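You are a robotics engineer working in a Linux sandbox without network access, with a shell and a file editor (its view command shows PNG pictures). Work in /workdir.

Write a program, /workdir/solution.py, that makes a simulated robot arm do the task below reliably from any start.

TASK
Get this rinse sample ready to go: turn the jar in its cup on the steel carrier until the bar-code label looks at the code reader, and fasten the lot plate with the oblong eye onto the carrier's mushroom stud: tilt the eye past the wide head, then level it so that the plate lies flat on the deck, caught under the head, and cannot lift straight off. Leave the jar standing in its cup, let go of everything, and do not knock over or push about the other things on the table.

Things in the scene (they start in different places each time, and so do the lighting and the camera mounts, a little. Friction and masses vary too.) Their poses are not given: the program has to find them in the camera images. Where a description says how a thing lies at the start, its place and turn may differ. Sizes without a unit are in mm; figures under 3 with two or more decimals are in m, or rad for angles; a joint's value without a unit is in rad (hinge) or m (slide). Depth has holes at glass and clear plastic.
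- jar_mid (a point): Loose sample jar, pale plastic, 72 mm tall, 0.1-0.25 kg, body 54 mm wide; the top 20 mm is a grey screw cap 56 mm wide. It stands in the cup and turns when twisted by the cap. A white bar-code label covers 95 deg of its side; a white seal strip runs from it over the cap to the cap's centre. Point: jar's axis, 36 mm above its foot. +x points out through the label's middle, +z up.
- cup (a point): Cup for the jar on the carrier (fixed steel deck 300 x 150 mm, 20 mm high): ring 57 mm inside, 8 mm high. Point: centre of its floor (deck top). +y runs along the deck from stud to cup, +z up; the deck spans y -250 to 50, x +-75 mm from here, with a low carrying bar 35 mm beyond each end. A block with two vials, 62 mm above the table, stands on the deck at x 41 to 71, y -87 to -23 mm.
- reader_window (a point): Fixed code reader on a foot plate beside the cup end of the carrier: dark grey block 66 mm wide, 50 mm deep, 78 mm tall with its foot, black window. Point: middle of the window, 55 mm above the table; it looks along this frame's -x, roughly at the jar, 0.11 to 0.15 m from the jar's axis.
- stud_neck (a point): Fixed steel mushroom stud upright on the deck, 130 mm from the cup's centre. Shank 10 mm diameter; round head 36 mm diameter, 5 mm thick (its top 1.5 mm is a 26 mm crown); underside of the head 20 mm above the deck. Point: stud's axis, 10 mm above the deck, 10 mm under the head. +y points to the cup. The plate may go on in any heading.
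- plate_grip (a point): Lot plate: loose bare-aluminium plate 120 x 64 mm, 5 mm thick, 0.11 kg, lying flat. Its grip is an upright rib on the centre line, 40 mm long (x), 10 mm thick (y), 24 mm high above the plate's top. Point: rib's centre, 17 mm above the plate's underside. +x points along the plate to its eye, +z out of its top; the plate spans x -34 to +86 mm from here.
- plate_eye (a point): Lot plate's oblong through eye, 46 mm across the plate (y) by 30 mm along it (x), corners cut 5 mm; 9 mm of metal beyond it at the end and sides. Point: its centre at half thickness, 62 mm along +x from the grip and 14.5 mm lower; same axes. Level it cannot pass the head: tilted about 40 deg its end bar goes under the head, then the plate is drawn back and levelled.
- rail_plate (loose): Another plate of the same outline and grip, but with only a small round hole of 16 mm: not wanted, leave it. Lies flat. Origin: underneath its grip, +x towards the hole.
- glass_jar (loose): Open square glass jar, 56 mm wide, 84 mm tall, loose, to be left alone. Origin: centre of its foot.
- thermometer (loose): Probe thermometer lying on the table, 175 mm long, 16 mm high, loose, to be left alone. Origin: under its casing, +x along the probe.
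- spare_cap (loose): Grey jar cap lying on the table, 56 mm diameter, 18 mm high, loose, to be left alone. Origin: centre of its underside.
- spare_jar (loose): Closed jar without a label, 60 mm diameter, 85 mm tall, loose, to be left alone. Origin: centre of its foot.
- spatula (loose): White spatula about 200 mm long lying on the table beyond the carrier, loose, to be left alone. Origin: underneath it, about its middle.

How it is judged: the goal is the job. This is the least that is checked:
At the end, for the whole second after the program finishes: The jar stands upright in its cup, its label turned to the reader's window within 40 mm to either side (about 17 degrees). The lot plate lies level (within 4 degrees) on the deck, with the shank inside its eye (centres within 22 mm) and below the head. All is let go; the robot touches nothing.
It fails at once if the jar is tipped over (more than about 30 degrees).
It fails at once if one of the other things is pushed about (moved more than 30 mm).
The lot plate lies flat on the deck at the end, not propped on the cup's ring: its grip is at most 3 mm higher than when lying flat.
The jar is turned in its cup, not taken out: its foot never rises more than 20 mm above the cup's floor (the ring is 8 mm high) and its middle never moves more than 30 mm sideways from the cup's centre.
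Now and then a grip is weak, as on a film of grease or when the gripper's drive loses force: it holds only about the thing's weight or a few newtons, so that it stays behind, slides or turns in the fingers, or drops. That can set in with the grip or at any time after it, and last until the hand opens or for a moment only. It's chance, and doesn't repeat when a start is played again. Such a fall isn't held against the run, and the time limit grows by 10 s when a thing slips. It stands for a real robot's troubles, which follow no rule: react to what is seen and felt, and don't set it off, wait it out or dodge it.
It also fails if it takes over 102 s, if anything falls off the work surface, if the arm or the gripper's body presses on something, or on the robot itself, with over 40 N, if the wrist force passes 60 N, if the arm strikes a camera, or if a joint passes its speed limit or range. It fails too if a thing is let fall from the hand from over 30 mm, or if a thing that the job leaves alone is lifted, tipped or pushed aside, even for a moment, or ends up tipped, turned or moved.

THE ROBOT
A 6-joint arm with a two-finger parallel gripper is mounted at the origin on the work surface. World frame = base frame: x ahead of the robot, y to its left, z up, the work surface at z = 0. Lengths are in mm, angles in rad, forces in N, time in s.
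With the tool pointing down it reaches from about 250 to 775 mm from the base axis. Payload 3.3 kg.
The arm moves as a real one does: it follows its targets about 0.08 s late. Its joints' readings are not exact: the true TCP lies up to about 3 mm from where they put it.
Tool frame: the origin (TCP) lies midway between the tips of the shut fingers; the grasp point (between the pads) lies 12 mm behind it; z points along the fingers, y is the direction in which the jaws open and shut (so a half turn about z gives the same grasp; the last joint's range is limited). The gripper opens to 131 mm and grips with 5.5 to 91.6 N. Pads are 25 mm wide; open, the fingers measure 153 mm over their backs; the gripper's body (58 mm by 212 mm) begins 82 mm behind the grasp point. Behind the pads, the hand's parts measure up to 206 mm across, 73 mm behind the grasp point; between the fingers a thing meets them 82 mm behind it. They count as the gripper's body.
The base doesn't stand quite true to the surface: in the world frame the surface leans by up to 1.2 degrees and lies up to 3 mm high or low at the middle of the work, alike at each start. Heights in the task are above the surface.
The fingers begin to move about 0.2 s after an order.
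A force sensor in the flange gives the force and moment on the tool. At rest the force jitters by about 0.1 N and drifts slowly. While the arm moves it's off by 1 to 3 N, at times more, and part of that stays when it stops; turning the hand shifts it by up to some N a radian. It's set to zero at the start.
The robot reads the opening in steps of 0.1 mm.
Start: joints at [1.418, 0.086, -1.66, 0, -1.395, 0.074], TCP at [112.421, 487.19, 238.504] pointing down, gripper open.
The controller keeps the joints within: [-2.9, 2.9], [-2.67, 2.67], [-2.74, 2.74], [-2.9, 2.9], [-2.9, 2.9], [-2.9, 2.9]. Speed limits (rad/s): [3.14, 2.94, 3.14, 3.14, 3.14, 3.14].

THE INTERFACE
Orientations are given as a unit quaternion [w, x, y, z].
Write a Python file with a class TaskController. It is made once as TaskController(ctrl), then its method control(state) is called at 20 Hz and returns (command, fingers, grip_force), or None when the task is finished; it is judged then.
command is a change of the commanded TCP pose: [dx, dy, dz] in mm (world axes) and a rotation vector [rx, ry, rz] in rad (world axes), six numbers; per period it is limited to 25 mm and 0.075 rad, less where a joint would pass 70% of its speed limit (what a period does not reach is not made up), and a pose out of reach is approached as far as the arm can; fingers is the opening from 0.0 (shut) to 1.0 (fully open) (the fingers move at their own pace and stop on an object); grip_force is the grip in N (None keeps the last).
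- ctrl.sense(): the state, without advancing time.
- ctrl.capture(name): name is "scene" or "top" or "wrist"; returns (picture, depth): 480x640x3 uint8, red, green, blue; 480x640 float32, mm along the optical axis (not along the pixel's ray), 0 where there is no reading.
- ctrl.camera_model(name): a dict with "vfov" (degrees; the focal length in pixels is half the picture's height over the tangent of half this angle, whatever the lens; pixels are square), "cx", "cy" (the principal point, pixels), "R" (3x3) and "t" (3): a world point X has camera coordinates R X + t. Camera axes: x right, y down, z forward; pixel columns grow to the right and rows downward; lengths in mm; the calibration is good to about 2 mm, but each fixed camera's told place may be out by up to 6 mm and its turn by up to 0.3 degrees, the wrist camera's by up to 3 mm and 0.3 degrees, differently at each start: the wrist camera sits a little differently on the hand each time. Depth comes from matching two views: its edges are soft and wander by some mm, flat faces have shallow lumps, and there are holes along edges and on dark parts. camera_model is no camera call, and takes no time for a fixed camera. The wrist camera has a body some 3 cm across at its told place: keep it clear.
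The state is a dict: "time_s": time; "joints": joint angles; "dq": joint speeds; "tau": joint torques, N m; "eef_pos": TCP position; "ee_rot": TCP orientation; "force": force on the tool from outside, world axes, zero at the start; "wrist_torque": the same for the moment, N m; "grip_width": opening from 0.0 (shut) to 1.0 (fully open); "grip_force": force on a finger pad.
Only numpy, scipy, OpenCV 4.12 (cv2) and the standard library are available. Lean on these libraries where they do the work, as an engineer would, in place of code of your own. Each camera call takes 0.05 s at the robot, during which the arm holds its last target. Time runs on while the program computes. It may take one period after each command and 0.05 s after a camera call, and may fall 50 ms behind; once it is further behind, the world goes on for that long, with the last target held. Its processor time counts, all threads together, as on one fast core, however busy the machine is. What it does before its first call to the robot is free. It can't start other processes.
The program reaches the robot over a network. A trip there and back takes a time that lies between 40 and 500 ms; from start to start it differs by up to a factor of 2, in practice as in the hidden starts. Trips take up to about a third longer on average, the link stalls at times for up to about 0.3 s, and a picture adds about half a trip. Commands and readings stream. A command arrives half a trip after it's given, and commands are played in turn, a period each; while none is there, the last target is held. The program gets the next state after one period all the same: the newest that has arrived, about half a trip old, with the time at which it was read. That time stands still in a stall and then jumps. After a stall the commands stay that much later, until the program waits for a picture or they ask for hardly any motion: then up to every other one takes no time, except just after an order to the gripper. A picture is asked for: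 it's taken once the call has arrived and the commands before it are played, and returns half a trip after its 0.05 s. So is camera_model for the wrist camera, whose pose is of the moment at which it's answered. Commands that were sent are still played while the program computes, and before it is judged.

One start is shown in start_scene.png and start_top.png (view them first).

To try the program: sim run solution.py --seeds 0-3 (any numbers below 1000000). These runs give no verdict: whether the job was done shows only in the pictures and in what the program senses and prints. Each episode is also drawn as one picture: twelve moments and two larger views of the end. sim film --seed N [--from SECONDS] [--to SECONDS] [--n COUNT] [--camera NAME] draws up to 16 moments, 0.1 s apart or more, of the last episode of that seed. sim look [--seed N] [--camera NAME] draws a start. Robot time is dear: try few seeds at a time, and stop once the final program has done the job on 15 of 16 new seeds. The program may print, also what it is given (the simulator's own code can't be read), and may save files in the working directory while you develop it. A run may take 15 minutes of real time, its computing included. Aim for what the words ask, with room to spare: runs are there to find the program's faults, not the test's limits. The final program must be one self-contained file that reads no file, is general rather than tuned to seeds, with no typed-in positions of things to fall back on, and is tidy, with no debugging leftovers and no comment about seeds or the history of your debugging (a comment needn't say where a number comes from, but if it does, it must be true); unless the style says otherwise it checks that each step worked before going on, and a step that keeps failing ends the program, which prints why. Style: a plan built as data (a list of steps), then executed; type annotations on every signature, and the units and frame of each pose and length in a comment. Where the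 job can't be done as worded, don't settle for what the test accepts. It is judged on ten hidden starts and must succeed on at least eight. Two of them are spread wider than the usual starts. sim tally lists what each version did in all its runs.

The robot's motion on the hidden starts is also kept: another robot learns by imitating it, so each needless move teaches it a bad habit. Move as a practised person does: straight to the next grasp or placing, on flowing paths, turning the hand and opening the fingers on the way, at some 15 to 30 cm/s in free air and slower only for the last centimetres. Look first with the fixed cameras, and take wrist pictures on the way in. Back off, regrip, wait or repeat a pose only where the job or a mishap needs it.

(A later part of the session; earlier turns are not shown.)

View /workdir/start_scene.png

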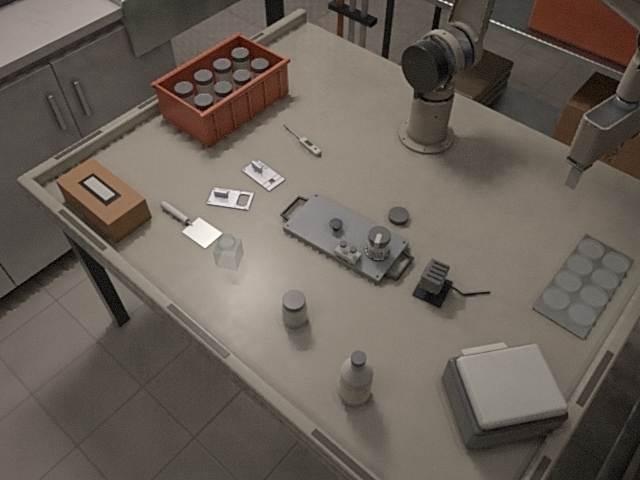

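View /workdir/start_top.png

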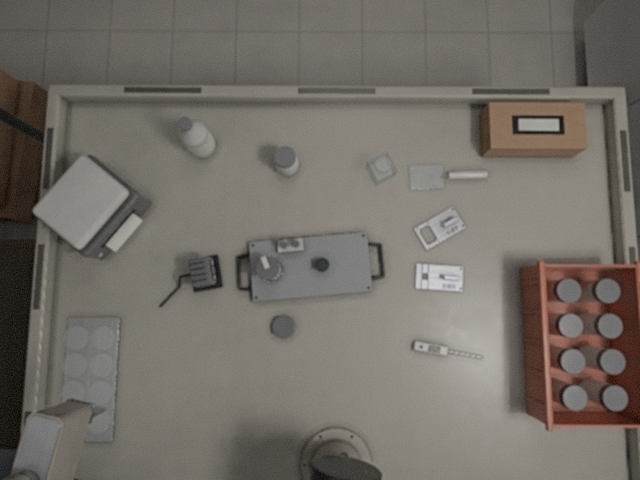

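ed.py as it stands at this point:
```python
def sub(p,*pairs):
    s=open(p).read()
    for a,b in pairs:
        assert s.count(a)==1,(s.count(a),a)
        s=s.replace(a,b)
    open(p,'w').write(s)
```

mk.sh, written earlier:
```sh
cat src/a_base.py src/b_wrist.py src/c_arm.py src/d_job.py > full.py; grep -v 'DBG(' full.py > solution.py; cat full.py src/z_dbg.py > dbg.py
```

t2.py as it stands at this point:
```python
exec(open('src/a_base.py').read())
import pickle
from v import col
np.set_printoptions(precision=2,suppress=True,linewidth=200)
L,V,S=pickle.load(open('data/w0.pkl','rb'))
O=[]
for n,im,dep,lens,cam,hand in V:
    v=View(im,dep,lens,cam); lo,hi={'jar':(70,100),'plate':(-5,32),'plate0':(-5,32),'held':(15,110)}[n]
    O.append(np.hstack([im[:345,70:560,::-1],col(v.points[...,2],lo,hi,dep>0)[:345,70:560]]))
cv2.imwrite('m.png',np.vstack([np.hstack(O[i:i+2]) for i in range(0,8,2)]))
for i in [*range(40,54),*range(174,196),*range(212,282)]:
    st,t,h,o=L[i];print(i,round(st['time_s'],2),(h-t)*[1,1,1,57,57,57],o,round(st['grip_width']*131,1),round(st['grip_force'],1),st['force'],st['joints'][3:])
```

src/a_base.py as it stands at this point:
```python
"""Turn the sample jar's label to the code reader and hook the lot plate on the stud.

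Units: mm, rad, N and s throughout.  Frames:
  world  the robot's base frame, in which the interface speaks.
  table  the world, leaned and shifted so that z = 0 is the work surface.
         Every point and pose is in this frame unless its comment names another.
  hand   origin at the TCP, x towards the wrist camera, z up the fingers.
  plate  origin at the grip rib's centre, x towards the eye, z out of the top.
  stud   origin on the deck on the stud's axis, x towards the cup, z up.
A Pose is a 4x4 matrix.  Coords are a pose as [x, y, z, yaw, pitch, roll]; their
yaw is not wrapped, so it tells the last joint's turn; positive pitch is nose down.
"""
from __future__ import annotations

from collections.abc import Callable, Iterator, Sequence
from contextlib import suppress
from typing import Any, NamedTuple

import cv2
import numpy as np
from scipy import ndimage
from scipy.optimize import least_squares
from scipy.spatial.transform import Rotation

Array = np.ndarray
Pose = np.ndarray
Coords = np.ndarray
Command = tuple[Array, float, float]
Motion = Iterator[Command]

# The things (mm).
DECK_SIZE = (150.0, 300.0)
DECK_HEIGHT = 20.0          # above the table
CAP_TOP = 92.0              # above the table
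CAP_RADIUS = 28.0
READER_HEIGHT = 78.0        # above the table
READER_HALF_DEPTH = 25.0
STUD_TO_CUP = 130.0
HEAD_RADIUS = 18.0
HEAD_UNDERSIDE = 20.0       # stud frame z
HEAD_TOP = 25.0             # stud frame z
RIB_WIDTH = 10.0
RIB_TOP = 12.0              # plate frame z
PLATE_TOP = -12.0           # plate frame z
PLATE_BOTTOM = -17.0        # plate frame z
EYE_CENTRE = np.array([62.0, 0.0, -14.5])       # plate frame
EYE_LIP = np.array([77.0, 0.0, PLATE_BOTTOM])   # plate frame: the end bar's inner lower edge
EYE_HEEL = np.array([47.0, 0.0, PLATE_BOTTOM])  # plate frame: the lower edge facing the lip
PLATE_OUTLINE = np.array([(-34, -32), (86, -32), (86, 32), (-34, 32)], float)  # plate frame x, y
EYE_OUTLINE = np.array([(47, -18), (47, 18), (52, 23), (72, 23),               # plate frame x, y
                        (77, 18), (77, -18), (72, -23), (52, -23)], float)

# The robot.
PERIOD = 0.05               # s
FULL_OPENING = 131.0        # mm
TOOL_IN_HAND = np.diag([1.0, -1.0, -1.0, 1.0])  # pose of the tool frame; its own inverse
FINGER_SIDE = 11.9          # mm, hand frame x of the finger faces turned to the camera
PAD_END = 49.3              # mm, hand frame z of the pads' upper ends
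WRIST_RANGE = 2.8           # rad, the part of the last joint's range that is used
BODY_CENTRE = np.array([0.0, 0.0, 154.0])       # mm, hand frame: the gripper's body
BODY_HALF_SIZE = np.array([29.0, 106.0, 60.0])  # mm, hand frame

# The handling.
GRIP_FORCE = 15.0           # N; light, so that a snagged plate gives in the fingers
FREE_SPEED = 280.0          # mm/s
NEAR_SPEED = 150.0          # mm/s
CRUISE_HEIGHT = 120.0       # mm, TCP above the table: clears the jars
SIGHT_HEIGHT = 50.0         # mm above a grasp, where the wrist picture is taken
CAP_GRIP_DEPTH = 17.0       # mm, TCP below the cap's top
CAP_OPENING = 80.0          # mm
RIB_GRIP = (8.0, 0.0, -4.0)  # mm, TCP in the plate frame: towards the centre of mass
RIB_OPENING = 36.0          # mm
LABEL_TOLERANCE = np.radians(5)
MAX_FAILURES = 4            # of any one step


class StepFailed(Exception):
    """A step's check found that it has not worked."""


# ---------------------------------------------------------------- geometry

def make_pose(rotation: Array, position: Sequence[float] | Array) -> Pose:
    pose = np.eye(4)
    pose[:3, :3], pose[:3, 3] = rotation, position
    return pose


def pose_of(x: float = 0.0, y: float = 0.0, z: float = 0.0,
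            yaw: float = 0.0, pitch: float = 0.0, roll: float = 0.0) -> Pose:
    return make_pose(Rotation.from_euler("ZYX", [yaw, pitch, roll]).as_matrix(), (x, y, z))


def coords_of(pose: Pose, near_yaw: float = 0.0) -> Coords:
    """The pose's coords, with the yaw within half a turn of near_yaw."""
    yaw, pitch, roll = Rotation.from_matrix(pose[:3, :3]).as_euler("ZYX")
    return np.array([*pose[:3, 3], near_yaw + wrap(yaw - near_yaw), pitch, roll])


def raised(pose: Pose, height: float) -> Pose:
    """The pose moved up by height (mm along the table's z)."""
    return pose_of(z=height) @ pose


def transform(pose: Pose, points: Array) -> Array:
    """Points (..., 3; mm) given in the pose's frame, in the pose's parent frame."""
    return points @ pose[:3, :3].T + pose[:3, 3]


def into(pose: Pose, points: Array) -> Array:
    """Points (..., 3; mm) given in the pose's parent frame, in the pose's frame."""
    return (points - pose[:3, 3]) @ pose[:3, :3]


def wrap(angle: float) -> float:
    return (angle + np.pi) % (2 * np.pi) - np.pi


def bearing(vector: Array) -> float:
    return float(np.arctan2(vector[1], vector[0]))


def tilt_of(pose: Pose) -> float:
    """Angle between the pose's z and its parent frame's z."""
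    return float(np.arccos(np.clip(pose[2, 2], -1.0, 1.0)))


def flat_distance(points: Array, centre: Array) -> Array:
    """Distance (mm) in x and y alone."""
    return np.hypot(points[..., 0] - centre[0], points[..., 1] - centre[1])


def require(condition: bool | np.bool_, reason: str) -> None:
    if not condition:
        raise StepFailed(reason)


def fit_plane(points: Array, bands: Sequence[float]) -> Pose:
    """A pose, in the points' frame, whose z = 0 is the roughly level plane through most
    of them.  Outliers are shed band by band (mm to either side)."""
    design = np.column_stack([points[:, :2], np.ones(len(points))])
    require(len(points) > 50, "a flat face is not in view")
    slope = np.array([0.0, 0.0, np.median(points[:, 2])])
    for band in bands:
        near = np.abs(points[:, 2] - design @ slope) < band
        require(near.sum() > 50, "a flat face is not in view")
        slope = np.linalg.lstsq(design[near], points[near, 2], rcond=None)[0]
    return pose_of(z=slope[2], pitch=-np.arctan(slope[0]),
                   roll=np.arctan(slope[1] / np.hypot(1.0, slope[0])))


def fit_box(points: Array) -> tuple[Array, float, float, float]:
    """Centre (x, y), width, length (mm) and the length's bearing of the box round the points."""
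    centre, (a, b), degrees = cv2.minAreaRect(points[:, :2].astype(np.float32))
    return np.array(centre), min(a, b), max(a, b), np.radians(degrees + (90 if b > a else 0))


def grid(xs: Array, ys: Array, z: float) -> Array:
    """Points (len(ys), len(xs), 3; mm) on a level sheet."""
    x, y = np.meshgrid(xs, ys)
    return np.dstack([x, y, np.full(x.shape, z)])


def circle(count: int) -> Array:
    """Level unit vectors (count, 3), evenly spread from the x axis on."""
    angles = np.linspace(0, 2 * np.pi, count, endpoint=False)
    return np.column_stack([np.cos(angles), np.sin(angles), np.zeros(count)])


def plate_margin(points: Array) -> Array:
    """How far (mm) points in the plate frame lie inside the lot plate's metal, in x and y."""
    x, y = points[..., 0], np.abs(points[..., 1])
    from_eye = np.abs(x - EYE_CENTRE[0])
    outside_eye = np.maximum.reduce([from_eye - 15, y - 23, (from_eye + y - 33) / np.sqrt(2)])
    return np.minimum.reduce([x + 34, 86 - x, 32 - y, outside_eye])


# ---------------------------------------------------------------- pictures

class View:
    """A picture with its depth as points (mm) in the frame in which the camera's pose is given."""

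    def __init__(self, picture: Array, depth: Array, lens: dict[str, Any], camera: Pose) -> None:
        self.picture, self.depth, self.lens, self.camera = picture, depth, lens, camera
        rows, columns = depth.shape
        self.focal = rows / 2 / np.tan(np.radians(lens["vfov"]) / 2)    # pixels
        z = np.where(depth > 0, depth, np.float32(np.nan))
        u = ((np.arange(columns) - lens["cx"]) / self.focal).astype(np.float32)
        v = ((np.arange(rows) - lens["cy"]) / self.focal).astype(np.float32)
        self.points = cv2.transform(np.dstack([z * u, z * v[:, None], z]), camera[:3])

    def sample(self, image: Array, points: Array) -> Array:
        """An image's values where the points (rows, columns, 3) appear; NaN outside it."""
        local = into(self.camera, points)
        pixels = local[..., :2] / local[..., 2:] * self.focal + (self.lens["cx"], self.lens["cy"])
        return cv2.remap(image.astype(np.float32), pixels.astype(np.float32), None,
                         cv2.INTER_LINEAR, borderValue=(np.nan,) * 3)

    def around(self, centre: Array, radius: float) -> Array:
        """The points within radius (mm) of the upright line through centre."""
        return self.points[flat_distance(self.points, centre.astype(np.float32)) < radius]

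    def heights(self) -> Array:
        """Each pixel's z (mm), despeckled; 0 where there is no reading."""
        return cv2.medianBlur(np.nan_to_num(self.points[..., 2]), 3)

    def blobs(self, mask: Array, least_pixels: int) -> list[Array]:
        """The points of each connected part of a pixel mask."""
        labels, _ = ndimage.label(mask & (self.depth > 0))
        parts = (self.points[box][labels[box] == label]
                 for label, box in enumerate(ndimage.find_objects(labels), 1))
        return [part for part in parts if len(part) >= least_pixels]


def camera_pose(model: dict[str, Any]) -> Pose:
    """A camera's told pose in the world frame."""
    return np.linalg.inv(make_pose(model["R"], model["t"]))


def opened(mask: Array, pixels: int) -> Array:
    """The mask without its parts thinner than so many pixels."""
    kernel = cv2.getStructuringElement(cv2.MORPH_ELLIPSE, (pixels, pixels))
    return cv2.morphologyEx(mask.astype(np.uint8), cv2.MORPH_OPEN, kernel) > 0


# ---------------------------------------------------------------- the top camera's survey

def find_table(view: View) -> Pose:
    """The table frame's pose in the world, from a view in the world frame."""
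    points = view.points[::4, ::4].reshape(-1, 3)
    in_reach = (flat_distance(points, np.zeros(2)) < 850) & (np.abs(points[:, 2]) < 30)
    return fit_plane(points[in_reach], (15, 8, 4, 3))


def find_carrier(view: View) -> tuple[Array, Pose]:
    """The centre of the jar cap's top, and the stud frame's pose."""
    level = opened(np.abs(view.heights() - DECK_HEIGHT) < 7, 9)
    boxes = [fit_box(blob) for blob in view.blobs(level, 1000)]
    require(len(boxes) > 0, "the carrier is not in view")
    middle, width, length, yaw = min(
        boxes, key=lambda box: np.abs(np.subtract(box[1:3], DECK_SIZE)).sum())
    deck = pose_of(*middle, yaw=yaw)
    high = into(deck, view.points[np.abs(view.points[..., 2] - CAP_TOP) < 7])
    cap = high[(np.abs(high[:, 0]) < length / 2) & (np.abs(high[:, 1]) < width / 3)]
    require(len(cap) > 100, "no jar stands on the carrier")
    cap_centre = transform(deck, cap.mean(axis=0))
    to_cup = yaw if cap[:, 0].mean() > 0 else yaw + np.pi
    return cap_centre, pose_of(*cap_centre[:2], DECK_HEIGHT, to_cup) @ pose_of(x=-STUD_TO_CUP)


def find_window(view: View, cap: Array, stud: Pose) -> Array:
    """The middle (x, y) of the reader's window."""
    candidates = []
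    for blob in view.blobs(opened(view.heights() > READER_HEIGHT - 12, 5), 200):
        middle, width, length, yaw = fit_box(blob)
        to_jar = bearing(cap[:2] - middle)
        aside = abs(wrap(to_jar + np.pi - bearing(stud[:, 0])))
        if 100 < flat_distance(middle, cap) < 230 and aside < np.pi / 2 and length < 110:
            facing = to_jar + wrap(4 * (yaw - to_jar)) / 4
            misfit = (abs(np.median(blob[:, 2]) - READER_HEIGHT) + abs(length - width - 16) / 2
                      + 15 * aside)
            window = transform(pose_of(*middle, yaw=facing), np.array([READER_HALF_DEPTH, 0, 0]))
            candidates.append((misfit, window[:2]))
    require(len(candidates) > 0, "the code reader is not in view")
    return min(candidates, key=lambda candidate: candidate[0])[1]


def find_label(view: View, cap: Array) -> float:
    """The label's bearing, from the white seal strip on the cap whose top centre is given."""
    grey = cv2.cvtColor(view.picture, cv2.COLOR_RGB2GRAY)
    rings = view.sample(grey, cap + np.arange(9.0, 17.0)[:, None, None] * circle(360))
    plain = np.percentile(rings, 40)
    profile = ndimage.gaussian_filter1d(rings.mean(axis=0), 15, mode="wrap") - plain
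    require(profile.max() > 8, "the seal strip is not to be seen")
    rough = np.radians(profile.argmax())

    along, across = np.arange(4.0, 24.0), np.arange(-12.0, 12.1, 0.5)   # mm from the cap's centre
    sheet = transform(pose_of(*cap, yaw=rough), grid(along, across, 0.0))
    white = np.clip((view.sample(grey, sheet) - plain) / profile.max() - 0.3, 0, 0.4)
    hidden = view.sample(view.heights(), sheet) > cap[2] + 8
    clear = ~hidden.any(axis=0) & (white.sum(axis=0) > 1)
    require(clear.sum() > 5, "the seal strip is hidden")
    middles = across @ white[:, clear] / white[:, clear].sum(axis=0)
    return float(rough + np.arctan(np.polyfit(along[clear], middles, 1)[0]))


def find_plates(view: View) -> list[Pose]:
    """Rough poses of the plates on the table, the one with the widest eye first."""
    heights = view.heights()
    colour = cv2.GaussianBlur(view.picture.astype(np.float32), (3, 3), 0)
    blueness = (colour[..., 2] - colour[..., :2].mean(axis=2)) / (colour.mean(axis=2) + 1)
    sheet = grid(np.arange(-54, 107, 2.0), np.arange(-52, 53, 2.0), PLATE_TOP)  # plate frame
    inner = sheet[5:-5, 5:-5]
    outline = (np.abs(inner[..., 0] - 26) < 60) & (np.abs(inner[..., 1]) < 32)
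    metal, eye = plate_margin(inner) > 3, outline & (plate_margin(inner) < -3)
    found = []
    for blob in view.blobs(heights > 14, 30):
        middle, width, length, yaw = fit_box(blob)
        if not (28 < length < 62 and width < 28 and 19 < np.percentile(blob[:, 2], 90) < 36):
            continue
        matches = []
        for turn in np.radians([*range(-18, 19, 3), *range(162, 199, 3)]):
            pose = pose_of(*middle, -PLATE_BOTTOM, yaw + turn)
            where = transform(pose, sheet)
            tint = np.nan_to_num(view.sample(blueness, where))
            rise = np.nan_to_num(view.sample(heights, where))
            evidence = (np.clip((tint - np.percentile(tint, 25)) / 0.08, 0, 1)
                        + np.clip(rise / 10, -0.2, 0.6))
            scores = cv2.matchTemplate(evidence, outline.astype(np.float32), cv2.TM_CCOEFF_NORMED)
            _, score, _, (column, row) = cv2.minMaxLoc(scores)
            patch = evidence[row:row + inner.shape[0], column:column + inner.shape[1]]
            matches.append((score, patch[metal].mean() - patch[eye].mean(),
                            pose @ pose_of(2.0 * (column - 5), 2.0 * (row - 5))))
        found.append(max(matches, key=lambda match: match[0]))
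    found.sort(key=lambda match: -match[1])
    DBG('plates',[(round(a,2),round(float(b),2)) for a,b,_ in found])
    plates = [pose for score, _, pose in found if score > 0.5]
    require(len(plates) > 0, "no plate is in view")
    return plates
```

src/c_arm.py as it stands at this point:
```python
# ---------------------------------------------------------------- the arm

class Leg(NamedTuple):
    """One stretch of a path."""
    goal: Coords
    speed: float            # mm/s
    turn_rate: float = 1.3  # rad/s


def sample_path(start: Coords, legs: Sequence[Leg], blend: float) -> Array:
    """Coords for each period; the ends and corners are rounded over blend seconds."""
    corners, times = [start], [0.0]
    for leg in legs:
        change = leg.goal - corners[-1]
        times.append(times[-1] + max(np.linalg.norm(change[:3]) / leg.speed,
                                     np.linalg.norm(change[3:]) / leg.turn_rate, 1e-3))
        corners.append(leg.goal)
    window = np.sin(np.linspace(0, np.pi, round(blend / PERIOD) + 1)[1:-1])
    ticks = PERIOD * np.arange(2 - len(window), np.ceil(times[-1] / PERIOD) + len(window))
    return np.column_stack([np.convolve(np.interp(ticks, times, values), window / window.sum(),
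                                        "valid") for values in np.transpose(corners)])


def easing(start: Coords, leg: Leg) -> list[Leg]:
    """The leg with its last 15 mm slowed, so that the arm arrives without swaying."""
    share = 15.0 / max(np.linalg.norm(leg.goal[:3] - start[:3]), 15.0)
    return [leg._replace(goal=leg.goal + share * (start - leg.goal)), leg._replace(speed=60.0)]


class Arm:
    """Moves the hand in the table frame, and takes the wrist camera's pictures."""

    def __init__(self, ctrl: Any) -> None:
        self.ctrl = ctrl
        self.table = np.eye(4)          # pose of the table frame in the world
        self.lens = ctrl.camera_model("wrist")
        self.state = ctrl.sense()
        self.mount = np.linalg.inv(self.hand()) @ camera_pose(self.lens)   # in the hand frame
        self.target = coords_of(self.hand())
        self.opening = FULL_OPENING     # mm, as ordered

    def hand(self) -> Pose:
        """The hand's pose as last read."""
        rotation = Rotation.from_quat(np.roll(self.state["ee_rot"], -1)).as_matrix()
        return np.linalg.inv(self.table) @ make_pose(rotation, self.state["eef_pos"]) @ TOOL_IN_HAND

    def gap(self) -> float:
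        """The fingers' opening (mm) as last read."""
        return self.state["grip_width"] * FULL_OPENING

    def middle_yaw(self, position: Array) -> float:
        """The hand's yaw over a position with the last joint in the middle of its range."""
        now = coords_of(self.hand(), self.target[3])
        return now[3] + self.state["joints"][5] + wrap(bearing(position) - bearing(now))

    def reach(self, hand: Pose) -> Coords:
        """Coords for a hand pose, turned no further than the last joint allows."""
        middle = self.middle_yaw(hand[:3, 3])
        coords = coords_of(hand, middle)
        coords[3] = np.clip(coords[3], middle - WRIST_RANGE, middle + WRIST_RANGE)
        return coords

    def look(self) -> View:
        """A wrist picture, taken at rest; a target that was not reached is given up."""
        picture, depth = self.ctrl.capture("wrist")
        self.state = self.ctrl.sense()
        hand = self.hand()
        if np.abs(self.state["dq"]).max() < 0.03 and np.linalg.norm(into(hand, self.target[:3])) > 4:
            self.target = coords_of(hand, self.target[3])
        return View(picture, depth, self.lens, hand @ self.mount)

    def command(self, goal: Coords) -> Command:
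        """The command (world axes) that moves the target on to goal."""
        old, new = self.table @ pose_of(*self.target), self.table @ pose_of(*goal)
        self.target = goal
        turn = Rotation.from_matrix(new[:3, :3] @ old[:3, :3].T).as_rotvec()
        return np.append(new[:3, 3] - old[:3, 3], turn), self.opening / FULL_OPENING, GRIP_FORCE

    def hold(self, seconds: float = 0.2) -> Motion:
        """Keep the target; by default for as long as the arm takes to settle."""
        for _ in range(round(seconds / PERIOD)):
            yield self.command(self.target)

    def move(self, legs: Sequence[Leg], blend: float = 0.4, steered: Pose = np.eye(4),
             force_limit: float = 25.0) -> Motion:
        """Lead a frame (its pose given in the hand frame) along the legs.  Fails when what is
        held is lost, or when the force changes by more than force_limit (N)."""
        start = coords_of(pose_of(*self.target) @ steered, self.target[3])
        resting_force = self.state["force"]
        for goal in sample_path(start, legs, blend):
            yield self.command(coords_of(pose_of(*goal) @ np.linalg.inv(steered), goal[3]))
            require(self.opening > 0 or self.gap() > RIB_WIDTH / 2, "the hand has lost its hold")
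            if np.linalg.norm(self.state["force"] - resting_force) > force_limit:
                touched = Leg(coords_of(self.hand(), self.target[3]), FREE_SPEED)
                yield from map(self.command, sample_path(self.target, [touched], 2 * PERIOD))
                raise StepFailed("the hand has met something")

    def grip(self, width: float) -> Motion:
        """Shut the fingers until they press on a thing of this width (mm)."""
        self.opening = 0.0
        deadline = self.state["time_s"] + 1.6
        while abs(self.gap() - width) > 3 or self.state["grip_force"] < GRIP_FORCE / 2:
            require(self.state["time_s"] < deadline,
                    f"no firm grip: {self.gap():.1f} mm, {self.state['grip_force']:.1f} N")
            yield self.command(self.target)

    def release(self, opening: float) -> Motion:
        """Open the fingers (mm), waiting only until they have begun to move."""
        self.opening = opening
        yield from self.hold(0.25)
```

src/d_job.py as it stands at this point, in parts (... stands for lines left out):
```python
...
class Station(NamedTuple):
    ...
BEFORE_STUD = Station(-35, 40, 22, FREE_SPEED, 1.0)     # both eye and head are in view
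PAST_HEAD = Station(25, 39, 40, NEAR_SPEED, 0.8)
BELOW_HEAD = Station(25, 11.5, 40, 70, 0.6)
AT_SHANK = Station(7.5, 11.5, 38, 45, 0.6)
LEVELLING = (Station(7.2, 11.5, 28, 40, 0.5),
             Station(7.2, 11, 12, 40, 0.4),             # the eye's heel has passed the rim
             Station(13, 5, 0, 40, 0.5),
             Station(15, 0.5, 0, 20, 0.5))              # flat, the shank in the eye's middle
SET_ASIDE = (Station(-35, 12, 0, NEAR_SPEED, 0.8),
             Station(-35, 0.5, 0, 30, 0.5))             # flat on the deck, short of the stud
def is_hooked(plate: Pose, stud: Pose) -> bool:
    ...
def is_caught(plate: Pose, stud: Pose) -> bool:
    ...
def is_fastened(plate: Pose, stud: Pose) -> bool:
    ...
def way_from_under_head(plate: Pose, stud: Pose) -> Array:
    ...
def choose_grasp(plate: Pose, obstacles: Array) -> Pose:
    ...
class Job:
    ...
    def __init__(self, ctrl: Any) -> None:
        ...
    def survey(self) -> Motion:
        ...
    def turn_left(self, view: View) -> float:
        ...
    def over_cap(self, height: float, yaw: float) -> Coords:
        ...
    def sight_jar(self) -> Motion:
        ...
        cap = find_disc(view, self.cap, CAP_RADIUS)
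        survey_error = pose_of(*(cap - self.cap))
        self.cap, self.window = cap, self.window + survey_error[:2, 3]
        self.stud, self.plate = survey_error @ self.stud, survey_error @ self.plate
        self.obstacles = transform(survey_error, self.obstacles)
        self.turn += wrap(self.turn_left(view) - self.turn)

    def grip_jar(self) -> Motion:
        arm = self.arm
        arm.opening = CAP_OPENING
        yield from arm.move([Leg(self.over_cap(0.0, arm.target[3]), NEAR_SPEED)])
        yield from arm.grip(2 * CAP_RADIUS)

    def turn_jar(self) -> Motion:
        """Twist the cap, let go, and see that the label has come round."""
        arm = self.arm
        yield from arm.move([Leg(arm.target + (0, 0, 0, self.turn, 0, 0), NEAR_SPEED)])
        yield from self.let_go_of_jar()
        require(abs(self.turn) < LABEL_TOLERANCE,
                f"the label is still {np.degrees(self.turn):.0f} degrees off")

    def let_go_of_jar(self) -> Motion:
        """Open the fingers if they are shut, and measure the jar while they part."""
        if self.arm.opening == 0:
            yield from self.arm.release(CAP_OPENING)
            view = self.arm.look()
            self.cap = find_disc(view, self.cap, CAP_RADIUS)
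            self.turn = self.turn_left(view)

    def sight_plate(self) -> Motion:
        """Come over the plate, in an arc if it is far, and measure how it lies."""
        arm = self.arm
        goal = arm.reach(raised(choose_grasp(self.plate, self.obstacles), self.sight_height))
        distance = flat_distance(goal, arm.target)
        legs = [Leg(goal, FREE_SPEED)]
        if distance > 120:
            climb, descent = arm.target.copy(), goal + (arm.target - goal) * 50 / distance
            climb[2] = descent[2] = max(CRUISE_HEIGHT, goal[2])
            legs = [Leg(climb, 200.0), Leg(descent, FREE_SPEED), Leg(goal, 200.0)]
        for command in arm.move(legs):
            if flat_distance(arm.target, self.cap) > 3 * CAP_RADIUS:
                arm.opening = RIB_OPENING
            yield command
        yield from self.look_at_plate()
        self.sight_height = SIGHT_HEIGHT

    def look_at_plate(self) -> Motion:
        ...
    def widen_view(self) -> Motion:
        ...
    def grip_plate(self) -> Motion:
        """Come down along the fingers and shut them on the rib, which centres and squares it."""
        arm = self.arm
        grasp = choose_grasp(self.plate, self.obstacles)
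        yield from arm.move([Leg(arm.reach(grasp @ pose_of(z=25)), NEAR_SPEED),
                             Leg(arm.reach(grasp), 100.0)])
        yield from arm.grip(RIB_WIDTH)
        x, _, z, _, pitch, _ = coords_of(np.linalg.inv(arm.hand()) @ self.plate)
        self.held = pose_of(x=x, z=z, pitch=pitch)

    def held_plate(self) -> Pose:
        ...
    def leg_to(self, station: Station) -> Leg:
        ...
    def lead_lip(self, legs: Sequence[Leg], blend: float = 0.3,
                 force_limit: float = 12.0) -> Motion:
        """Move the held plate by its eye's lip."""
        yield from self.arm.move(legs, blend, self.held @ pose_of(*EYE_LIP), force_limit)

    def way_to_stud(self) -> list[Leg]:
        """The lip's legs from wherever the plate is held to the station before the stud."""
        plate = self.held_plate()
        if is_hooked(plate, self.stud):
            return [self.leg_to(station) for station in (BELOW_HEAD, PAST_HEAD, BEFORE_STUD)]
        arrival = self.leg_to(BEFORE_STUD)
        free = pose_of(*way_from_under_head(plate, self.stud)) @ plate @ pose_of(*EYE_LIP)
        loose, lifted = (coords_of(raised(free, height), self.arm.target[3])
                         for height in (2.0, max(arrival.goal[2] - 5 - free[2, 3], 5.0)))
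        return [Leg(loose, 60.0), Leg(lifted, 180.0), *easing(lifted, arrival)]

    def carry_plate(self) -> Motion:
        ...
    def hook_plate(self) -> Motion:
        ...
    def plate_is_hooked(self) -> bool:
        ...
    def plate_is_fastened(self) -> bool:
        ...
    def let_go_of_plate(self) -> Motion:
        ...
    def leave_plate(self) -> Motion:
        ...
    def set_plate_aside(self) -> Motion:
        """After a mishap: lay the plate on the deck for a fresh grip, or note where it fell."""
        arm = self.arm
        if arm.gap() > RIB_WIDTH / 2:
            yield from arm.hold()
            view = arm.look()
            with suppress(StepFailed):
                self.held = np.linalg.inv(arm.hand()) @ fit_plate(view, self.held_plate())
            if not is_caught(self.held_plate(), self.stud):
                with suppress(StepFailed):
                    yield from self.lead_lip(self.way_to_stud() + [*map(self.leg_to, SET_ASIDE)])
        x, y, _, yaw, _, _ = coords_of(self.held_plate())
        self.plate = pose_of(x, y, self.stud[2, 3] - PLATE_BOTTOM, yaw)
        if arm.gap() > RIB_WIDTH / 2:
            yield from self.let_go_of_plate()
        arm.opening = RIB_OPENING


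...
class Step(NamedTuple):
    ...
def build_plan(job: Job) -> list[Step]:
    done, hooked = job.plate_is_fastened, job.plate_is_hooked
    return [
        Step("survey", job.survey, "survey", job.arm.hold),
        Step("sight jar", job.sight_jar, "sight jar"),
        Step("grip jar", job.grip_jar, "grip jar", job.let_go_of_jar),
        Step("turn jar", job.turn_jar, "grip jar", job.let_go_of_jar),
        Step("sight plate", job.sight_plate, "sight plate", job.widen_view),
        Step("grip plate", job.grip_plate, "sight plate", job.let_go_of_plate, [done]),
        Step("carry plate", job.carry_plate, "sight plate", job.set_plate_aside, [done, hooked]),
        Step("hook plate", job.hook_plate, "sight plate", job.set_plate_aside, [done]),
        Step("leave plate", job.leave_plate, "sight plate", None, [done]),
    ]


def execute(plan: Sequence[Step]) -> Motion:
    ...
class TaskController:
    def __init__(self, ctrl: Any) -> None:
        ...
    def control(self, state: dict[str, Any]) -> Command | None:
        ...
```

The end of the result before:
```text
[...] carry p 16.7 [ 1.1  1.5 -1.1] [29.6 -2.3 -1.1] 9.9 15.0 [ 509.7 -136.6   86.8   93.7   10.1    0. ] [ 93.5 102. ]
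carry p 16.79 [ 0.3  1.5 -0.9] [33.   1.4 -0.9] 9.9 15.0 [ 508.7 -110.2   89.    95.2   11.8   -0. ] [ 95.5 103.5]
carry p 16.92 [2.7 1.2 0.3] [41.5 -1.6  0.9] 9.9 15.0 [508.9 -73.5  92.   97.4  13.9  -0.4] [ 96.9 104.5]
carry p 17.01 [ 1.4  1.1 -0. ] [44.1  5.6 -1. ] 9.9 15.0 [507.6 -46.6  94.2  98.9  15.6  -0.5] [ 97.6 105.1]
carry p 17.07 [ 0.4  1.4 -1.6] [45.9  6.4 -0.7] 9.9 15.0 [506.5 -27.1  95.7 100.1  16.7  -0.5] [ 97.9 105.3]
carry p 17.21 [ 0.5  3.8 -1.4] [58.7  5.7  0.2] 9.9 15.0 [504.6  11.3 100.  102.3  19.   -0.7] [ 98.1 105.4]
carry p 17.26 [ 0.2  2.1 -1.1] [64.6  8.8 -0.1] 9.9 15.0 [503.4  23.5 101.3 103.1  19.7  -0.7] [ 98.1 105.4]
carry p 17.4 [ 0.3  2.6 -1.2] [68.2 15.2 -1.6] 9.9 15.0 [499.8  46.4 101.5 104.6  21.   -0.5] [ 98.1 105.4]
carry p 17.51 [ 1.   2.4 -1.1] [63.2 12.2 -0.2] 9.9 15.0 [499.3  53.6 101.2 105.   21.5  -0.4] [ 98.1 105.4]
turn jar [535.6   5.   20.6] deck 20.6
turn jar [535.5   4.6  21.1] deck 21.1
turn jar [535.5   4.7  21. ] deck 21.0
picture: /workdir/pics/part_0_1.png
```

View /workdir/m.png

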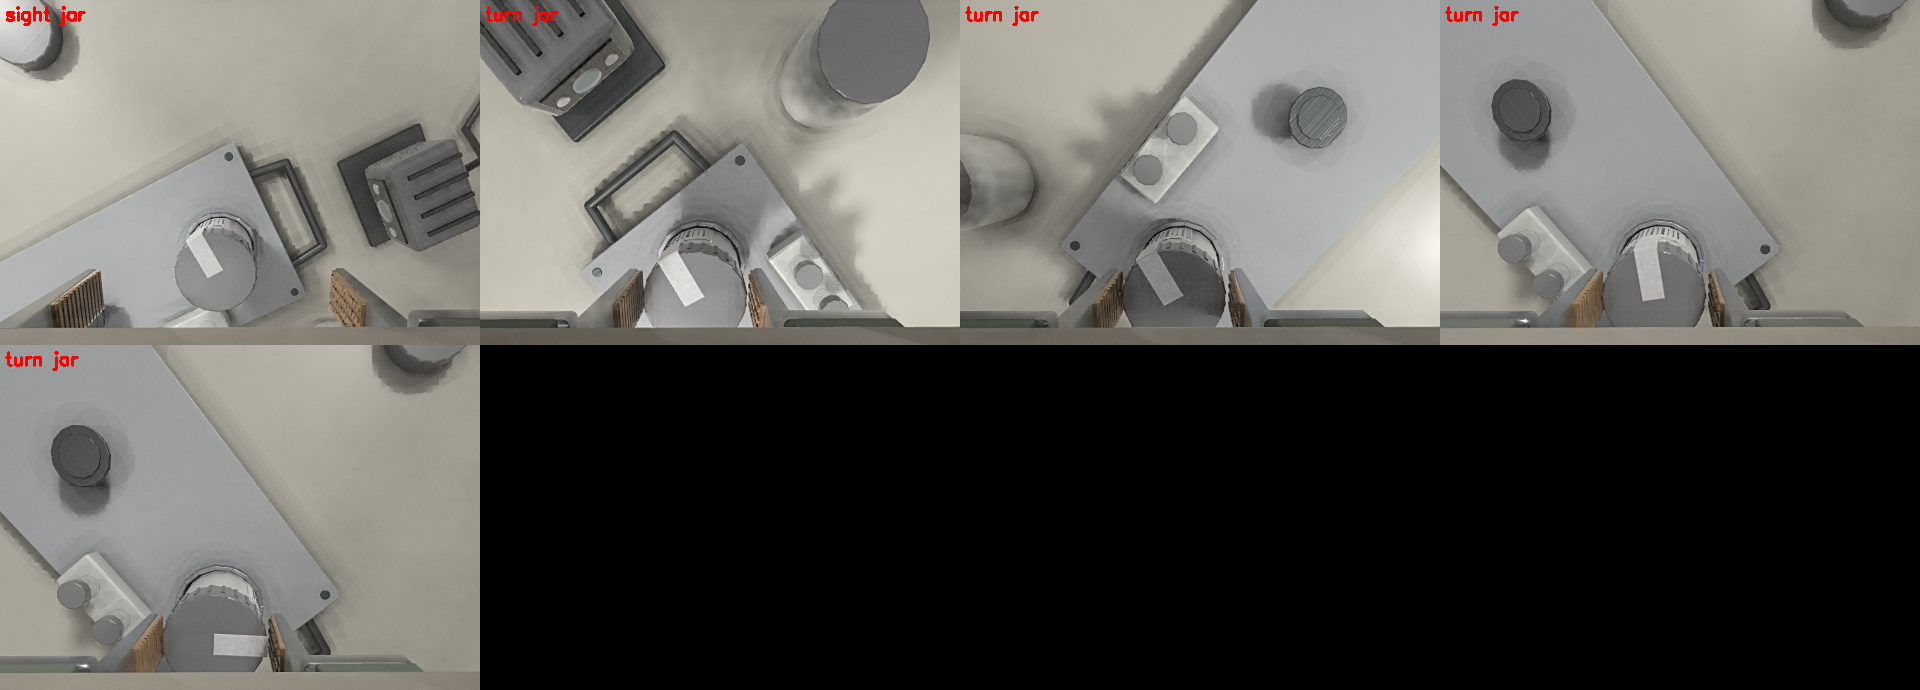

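```bash
cd /workdir; cat > t6.py <<'E'
import sys,pickle
exec(open('full.py').read())
DBG=lambda *a:0
O=[]
for fn in sys.argv[1:]:
  L,V,top,J=pickle.load(open(fn,'rb'))
  for n,im,dep,lens,cam,hand in V:
    if 'jar' not in n: continue
    v=View(im,dep,lens,cam); c=J['cap']; y=bearing(hand[:,0])
    o=np.nan_to_num(v.sample(im,transform(pose_of(*c,yaw=y),grid(np.arange(-40,40,.25),-np.arange(-40,40,.25),0)))).astype(np.uint8)[...,::-1].copy()
    a=wrap(find_label(v,c)-y); cv2.line(o,(160,160),(int(160+150*np.cos(a)),int(160-150*np.sin(a))),(0,0,255))
    O.append(cv2.putText(o,f'{n} {np.degrees(a):.1f} yaw {np.degrees(y):.1f}',(5,310),0,.6,(0,0,255),2))
O+=[O[0]*0]*(-len(O)%6)
cv2.imwrite('m.png',np.vstack([np.hstack(O[i:i+6]) for i in range(0,len(O),6)]))
E
python3 t6.py data/r15281590471.pkl data/r16589517232.pkl data/r16579058082.pkl
```

View /workdir/m.png

View /workdir/pics/part_0_1.png

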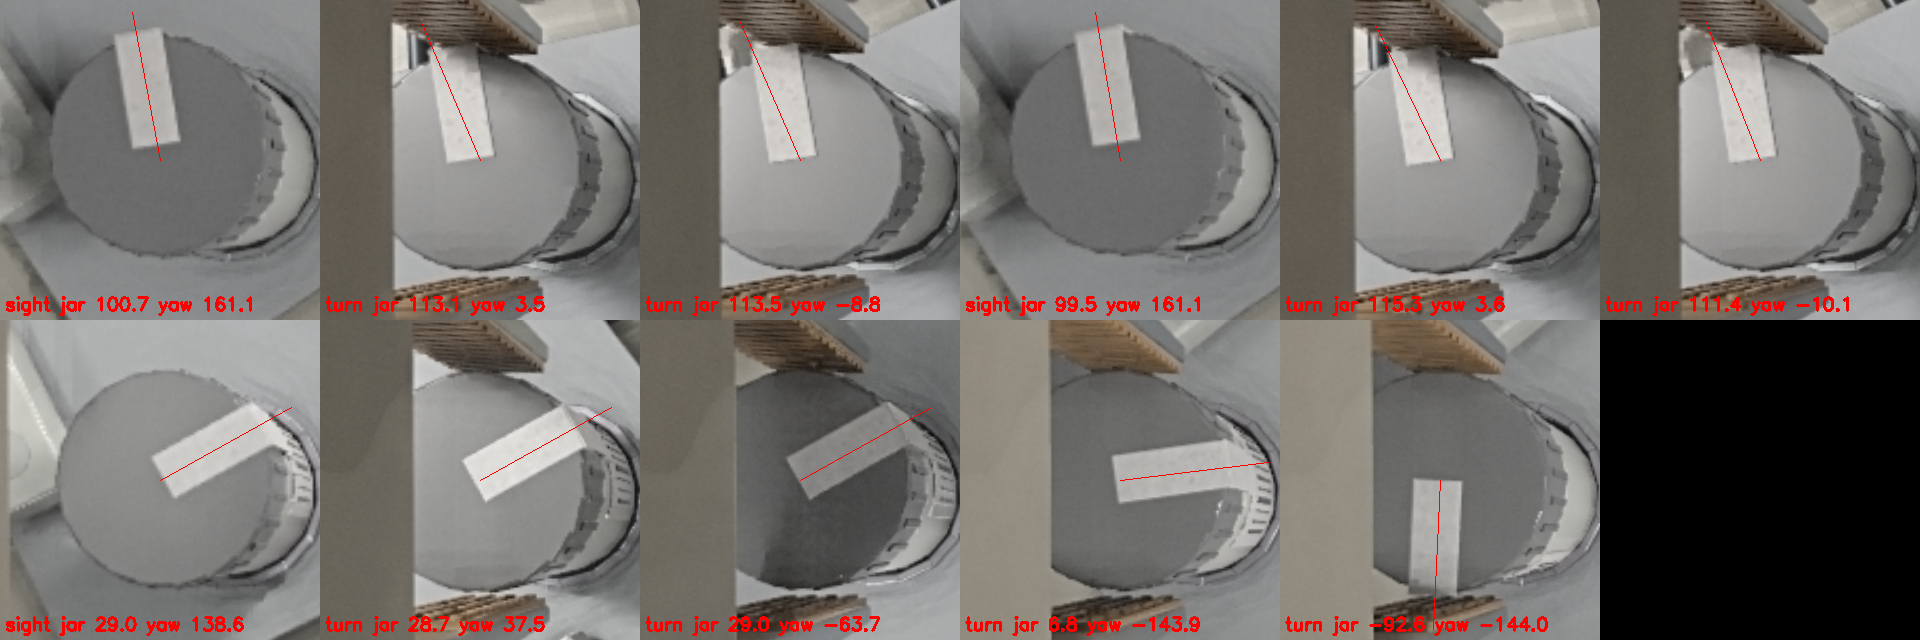

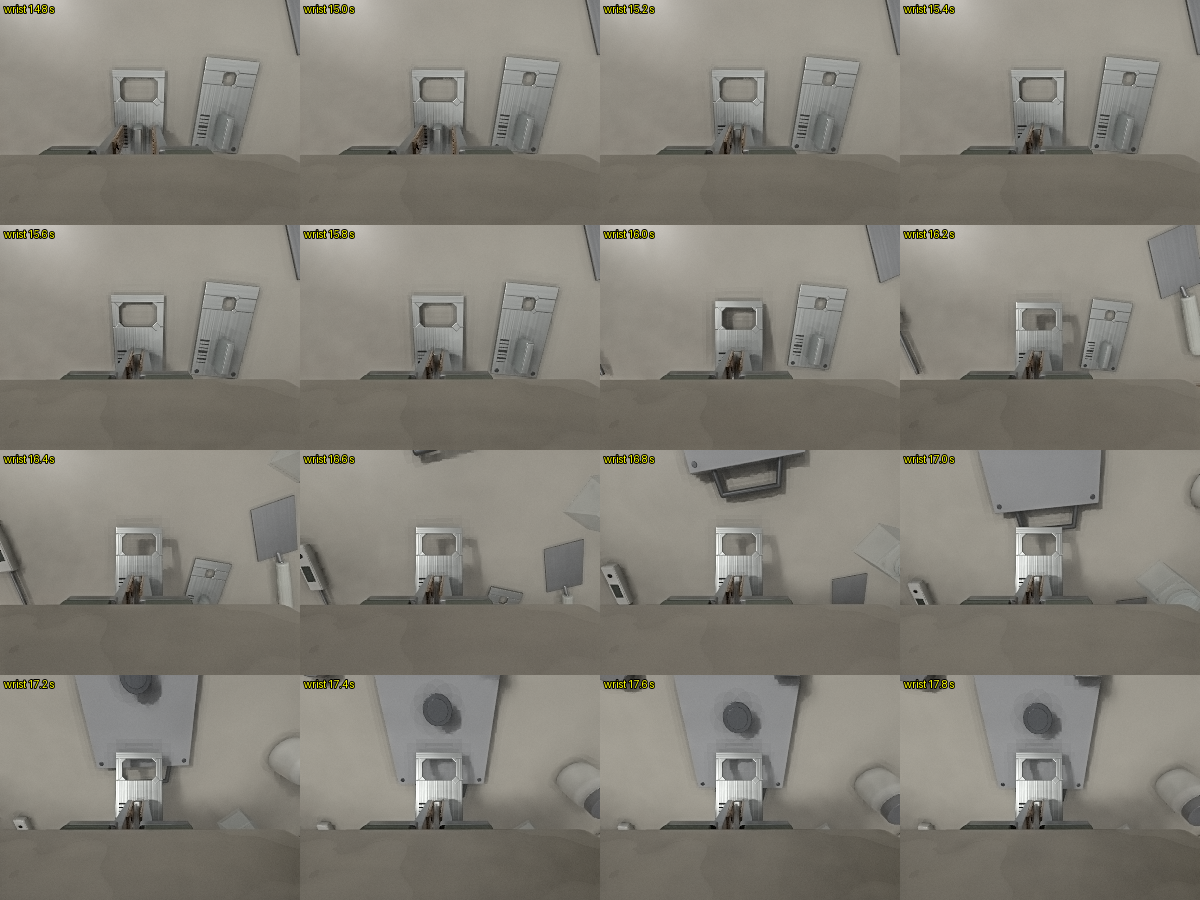

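```bash
cd /workdir; python3 - <<'E'
from ed import sub
p='src/a_base.py'; s=open(p).read()
a=s.index('def find_label'); b=s.index('def find_plates')
s=s[:a]+'''def find_label(view: View, cap: Array) -> float:
    """The label's bearing: that of the seal strip's two edges on the cap with this top centre."""
    along, across = np.arange(3.0, 24.0, 2.0), np.arange(-11.0, 11.1, 0.5)  # mm from the centre
    outward = circle(360)[:, None, None]
    sheets = cap + along[:, None, None] * outward + across[:, None] * np.roll(outward, -90, axis=0)
    grey = np.log(cv2.cvtColor(view.picture, cv2.COLOR_RGB2GRAY) + np.float32(10))
    grey[view.heights() > cap[2] + 10] = np.nan
    scans = view.sample(grey, sheets.reshape(360, -1, 3)).reshape(sheets.shape[:3])
    steps = np.nan_to_num(scans[..., 4:] - scans[..., :-4]).mean(axis=1)
    apart = round(STRIP_WIDTH / 0.5)
    scores = np.minimum(steps[:, :-apart], -steps[:, apart:]).max(axis=1)
    DBG('strip',scores.max())
    require(scores.max() > 0.02, "the seal strip is not to be seen")
    return float(np.radians(ndimage.gaussian_filter1d(scores, 3, mode="wrap").argmax()))


'''+s[b:]
open(p,'w').write(s)
sub(p,("READER_HEIGHT = ","STRIP_WIDTH = 12.0\nREADER_HEIGHT = "),("GRIP_FORCE = 15.0","GRIP_FORCE = 20.0"),
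("SIGHT_HEIGHT = ","CARRY_HEIGHT = 70.0         # mm, plate above the table: a drooping nose clears the low things\nSIGHT_HEIGHT = "))
sub('src/c_arm.py',('''    def grip(self, width: float) -> Motion:
        """Shut the fingers until they press on a thing of this width (mm)."""
        self.opening = 0.0
''','''    def grip(self, legs: Sequence[Leg], width: float) -> Motion:
        """Move in, and shut the fingers until they press on a thing of this width (mm).
        The order is given just before arriving, as the fingers start late."""
        for command in self.move(legs):
            yield command
            left = np.abs(legs[-1].goal - self.target)
            if left[:3].max() < 3 and left[3:].max() < 0.03:
                self.opening = 0.0
'''))
p='src/d_job.py'; s=open(p).read()
a=s.index('    def grip_jar'); b=s.index('    def sight_plate')
s=s[:a]+'''    def grip_jar(self) -> Motion:
        arm = self.arm
        arm.opening = CAP_OPENING
        yield from arm.grip([Leg(self.over_cap(0.0, arm.target[3]), NEAR_SPEED)], 2 * CAP_RADIUS)

    def turn_jar(self) -> Motion:
        """Twist the cap, let go, and read the seal strip while the fingers part."""
        arm = self.arm
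        yield from arm.move([Leg(arm.target + (0, 0, 0, self.turn, 0, 0), NEAR_SPEED)])
        self.turn = 0.0
        yield from arm.release(CAP_OPENING)
        self.turn = self.turn_left(arm.look())

    def check_label(self) -> Motion:
        require(self.label_faces_reader(), f"the label is {np.degrees(self.turn):.0f} degrees off")
        yield from ()

    def label_faces_reader(self) -> bool:
        return abs(self.turn) < LABEL_TOLERANCE

    def let_go_of_jar(self) -> Motion:
        yield from self.arm.release(FULL_OPENING)

'''+s[b:]
open(p,'w').write(s)
sub(p,('''        yield from arm.move([Leg(arm.reach(grasp @ pose_of(z=25)), NEAR_SPEED),
                             Leg(arm.reach(grasp), 100.0)])
        yield from arm.grip(RIB_WIDTH)
''','''        yield from arm.grip([Leg(arm.reach(grasp @ pose_of(z=25)), NEAR_SPEED),
                             Leg(arm.reach(grasp), 100.0)], RIB_WIDTH)
'''),("force_limit: float = 12.0","force_limit: float = 15.0"),("max(arrival.goal[2] - 5 - free[2, 3], 5.0)","max(CARRY_HEIGHT - free[2, 3], 5.0)"),
('''        Step("grip jar", job.grip_jar, "grip jar", job.let_go_of_jar),
        Step("turn jar", job.turn_jar, "grip jar", job.let_go_of_jar),
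''','''        Step("grip jar", job.grip_jar, "sight jar", job.let_go_of_jar, [turned]),
        Step("turn jar", job.turn_jar, "sight jar", job.let_go_of_jar, [turned]),
        Step("check label", job.check_label, "grip jar"),
'''),("done, hooked = job.plate_is_fastened, job.plate_is_hooked","turned, hooked, done = job.label_faces_reader, job.plate_is_hooked, job.plate_is_fastened"),
('''        arrival = self.leg_to(BEFORE_STUD)
''','''        arrival = self.leg_to(BEFORE_STUD)
        if flat_distance(transform(plate, EYE_LIP), arrival.goal) < 8:
            return []
'''))
E
python3 - <<'E'
import sys; sys.path.insert(0,'/workdir')
from ed import sub
# a plate already short of the stud goes straight down when set aside
sub('/workdir/src/d_job.py',('''        if flat_distance(transform(plate, EYE_LIP), arrival.goal) < 8:
            return []
''',''),
('''                with suppress(StepFailed):
                    yield from self.lead_lip(self.way_to_stud() + [*map(self.leg_to, SET_ASIDE)])
''','''                lip = into(self.stud, transform(self.held_plate(), EYE_LIP))
                way = [] if -70 < lip[0] < -28 and abs(lip[1]) < 30 else self.way_to_stud()
                with suppress(StepFailed):
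                    yield from self.lead_lip([*way, *map(self.leg_to, SET_ASIDE)])
'''))
E
sh mk.sh; python3 t6.py data/r*.pkl; cat > t7.py <<'E'
import pickle,glob
exec(open('full.py').read())
def DBG(*a):
    if a[0]=='strip': print('(%.2f)'%a[1],end=' ')
for fn in sorted(glob.glob('data/r*')):
    L,V,top,J=pickle.load(open(fn,'rb')); im,dep,m=top
    T=find_table(View(im,dep,m,camera_pose(m))); v=View(im,dep,m,np.linalg.inv(T)@camera_pose(m)); cap,stud=find_carrier(v)
    print(round(np.degrees(find_label(v,cap))),end=' | ')
    for n,*a,h in V:
        if 'jar' in n: print(round(np.degrees(find_label(View(*a),J['cap']))),end=' ')
    print('want',round(np.degrees(bearing(J['window']-J['cap'][:2]))))
E
python3 t7.py
```

View /workdir/m.png

```text
(0.18) 315 | (0.50) 314 (0.55) 70 want 72
(0.19) 260 | (0.49) 260 (0.23) 103 (0.18) 91 want 104
(0.18) 180 | (0.56) 181 (0.50) 86 want 86
(0.18) 136 | (0.56) 136 (0.49) 82 want 81
(0.19) 168 | (0.40) 168 (0.43) 67 (0.61) 326 (0.54) 224 (0.52) 123 want 67
(0.19) 260 | (0.48) 260 (0.23) 103 (0.18) 89 want 104
```

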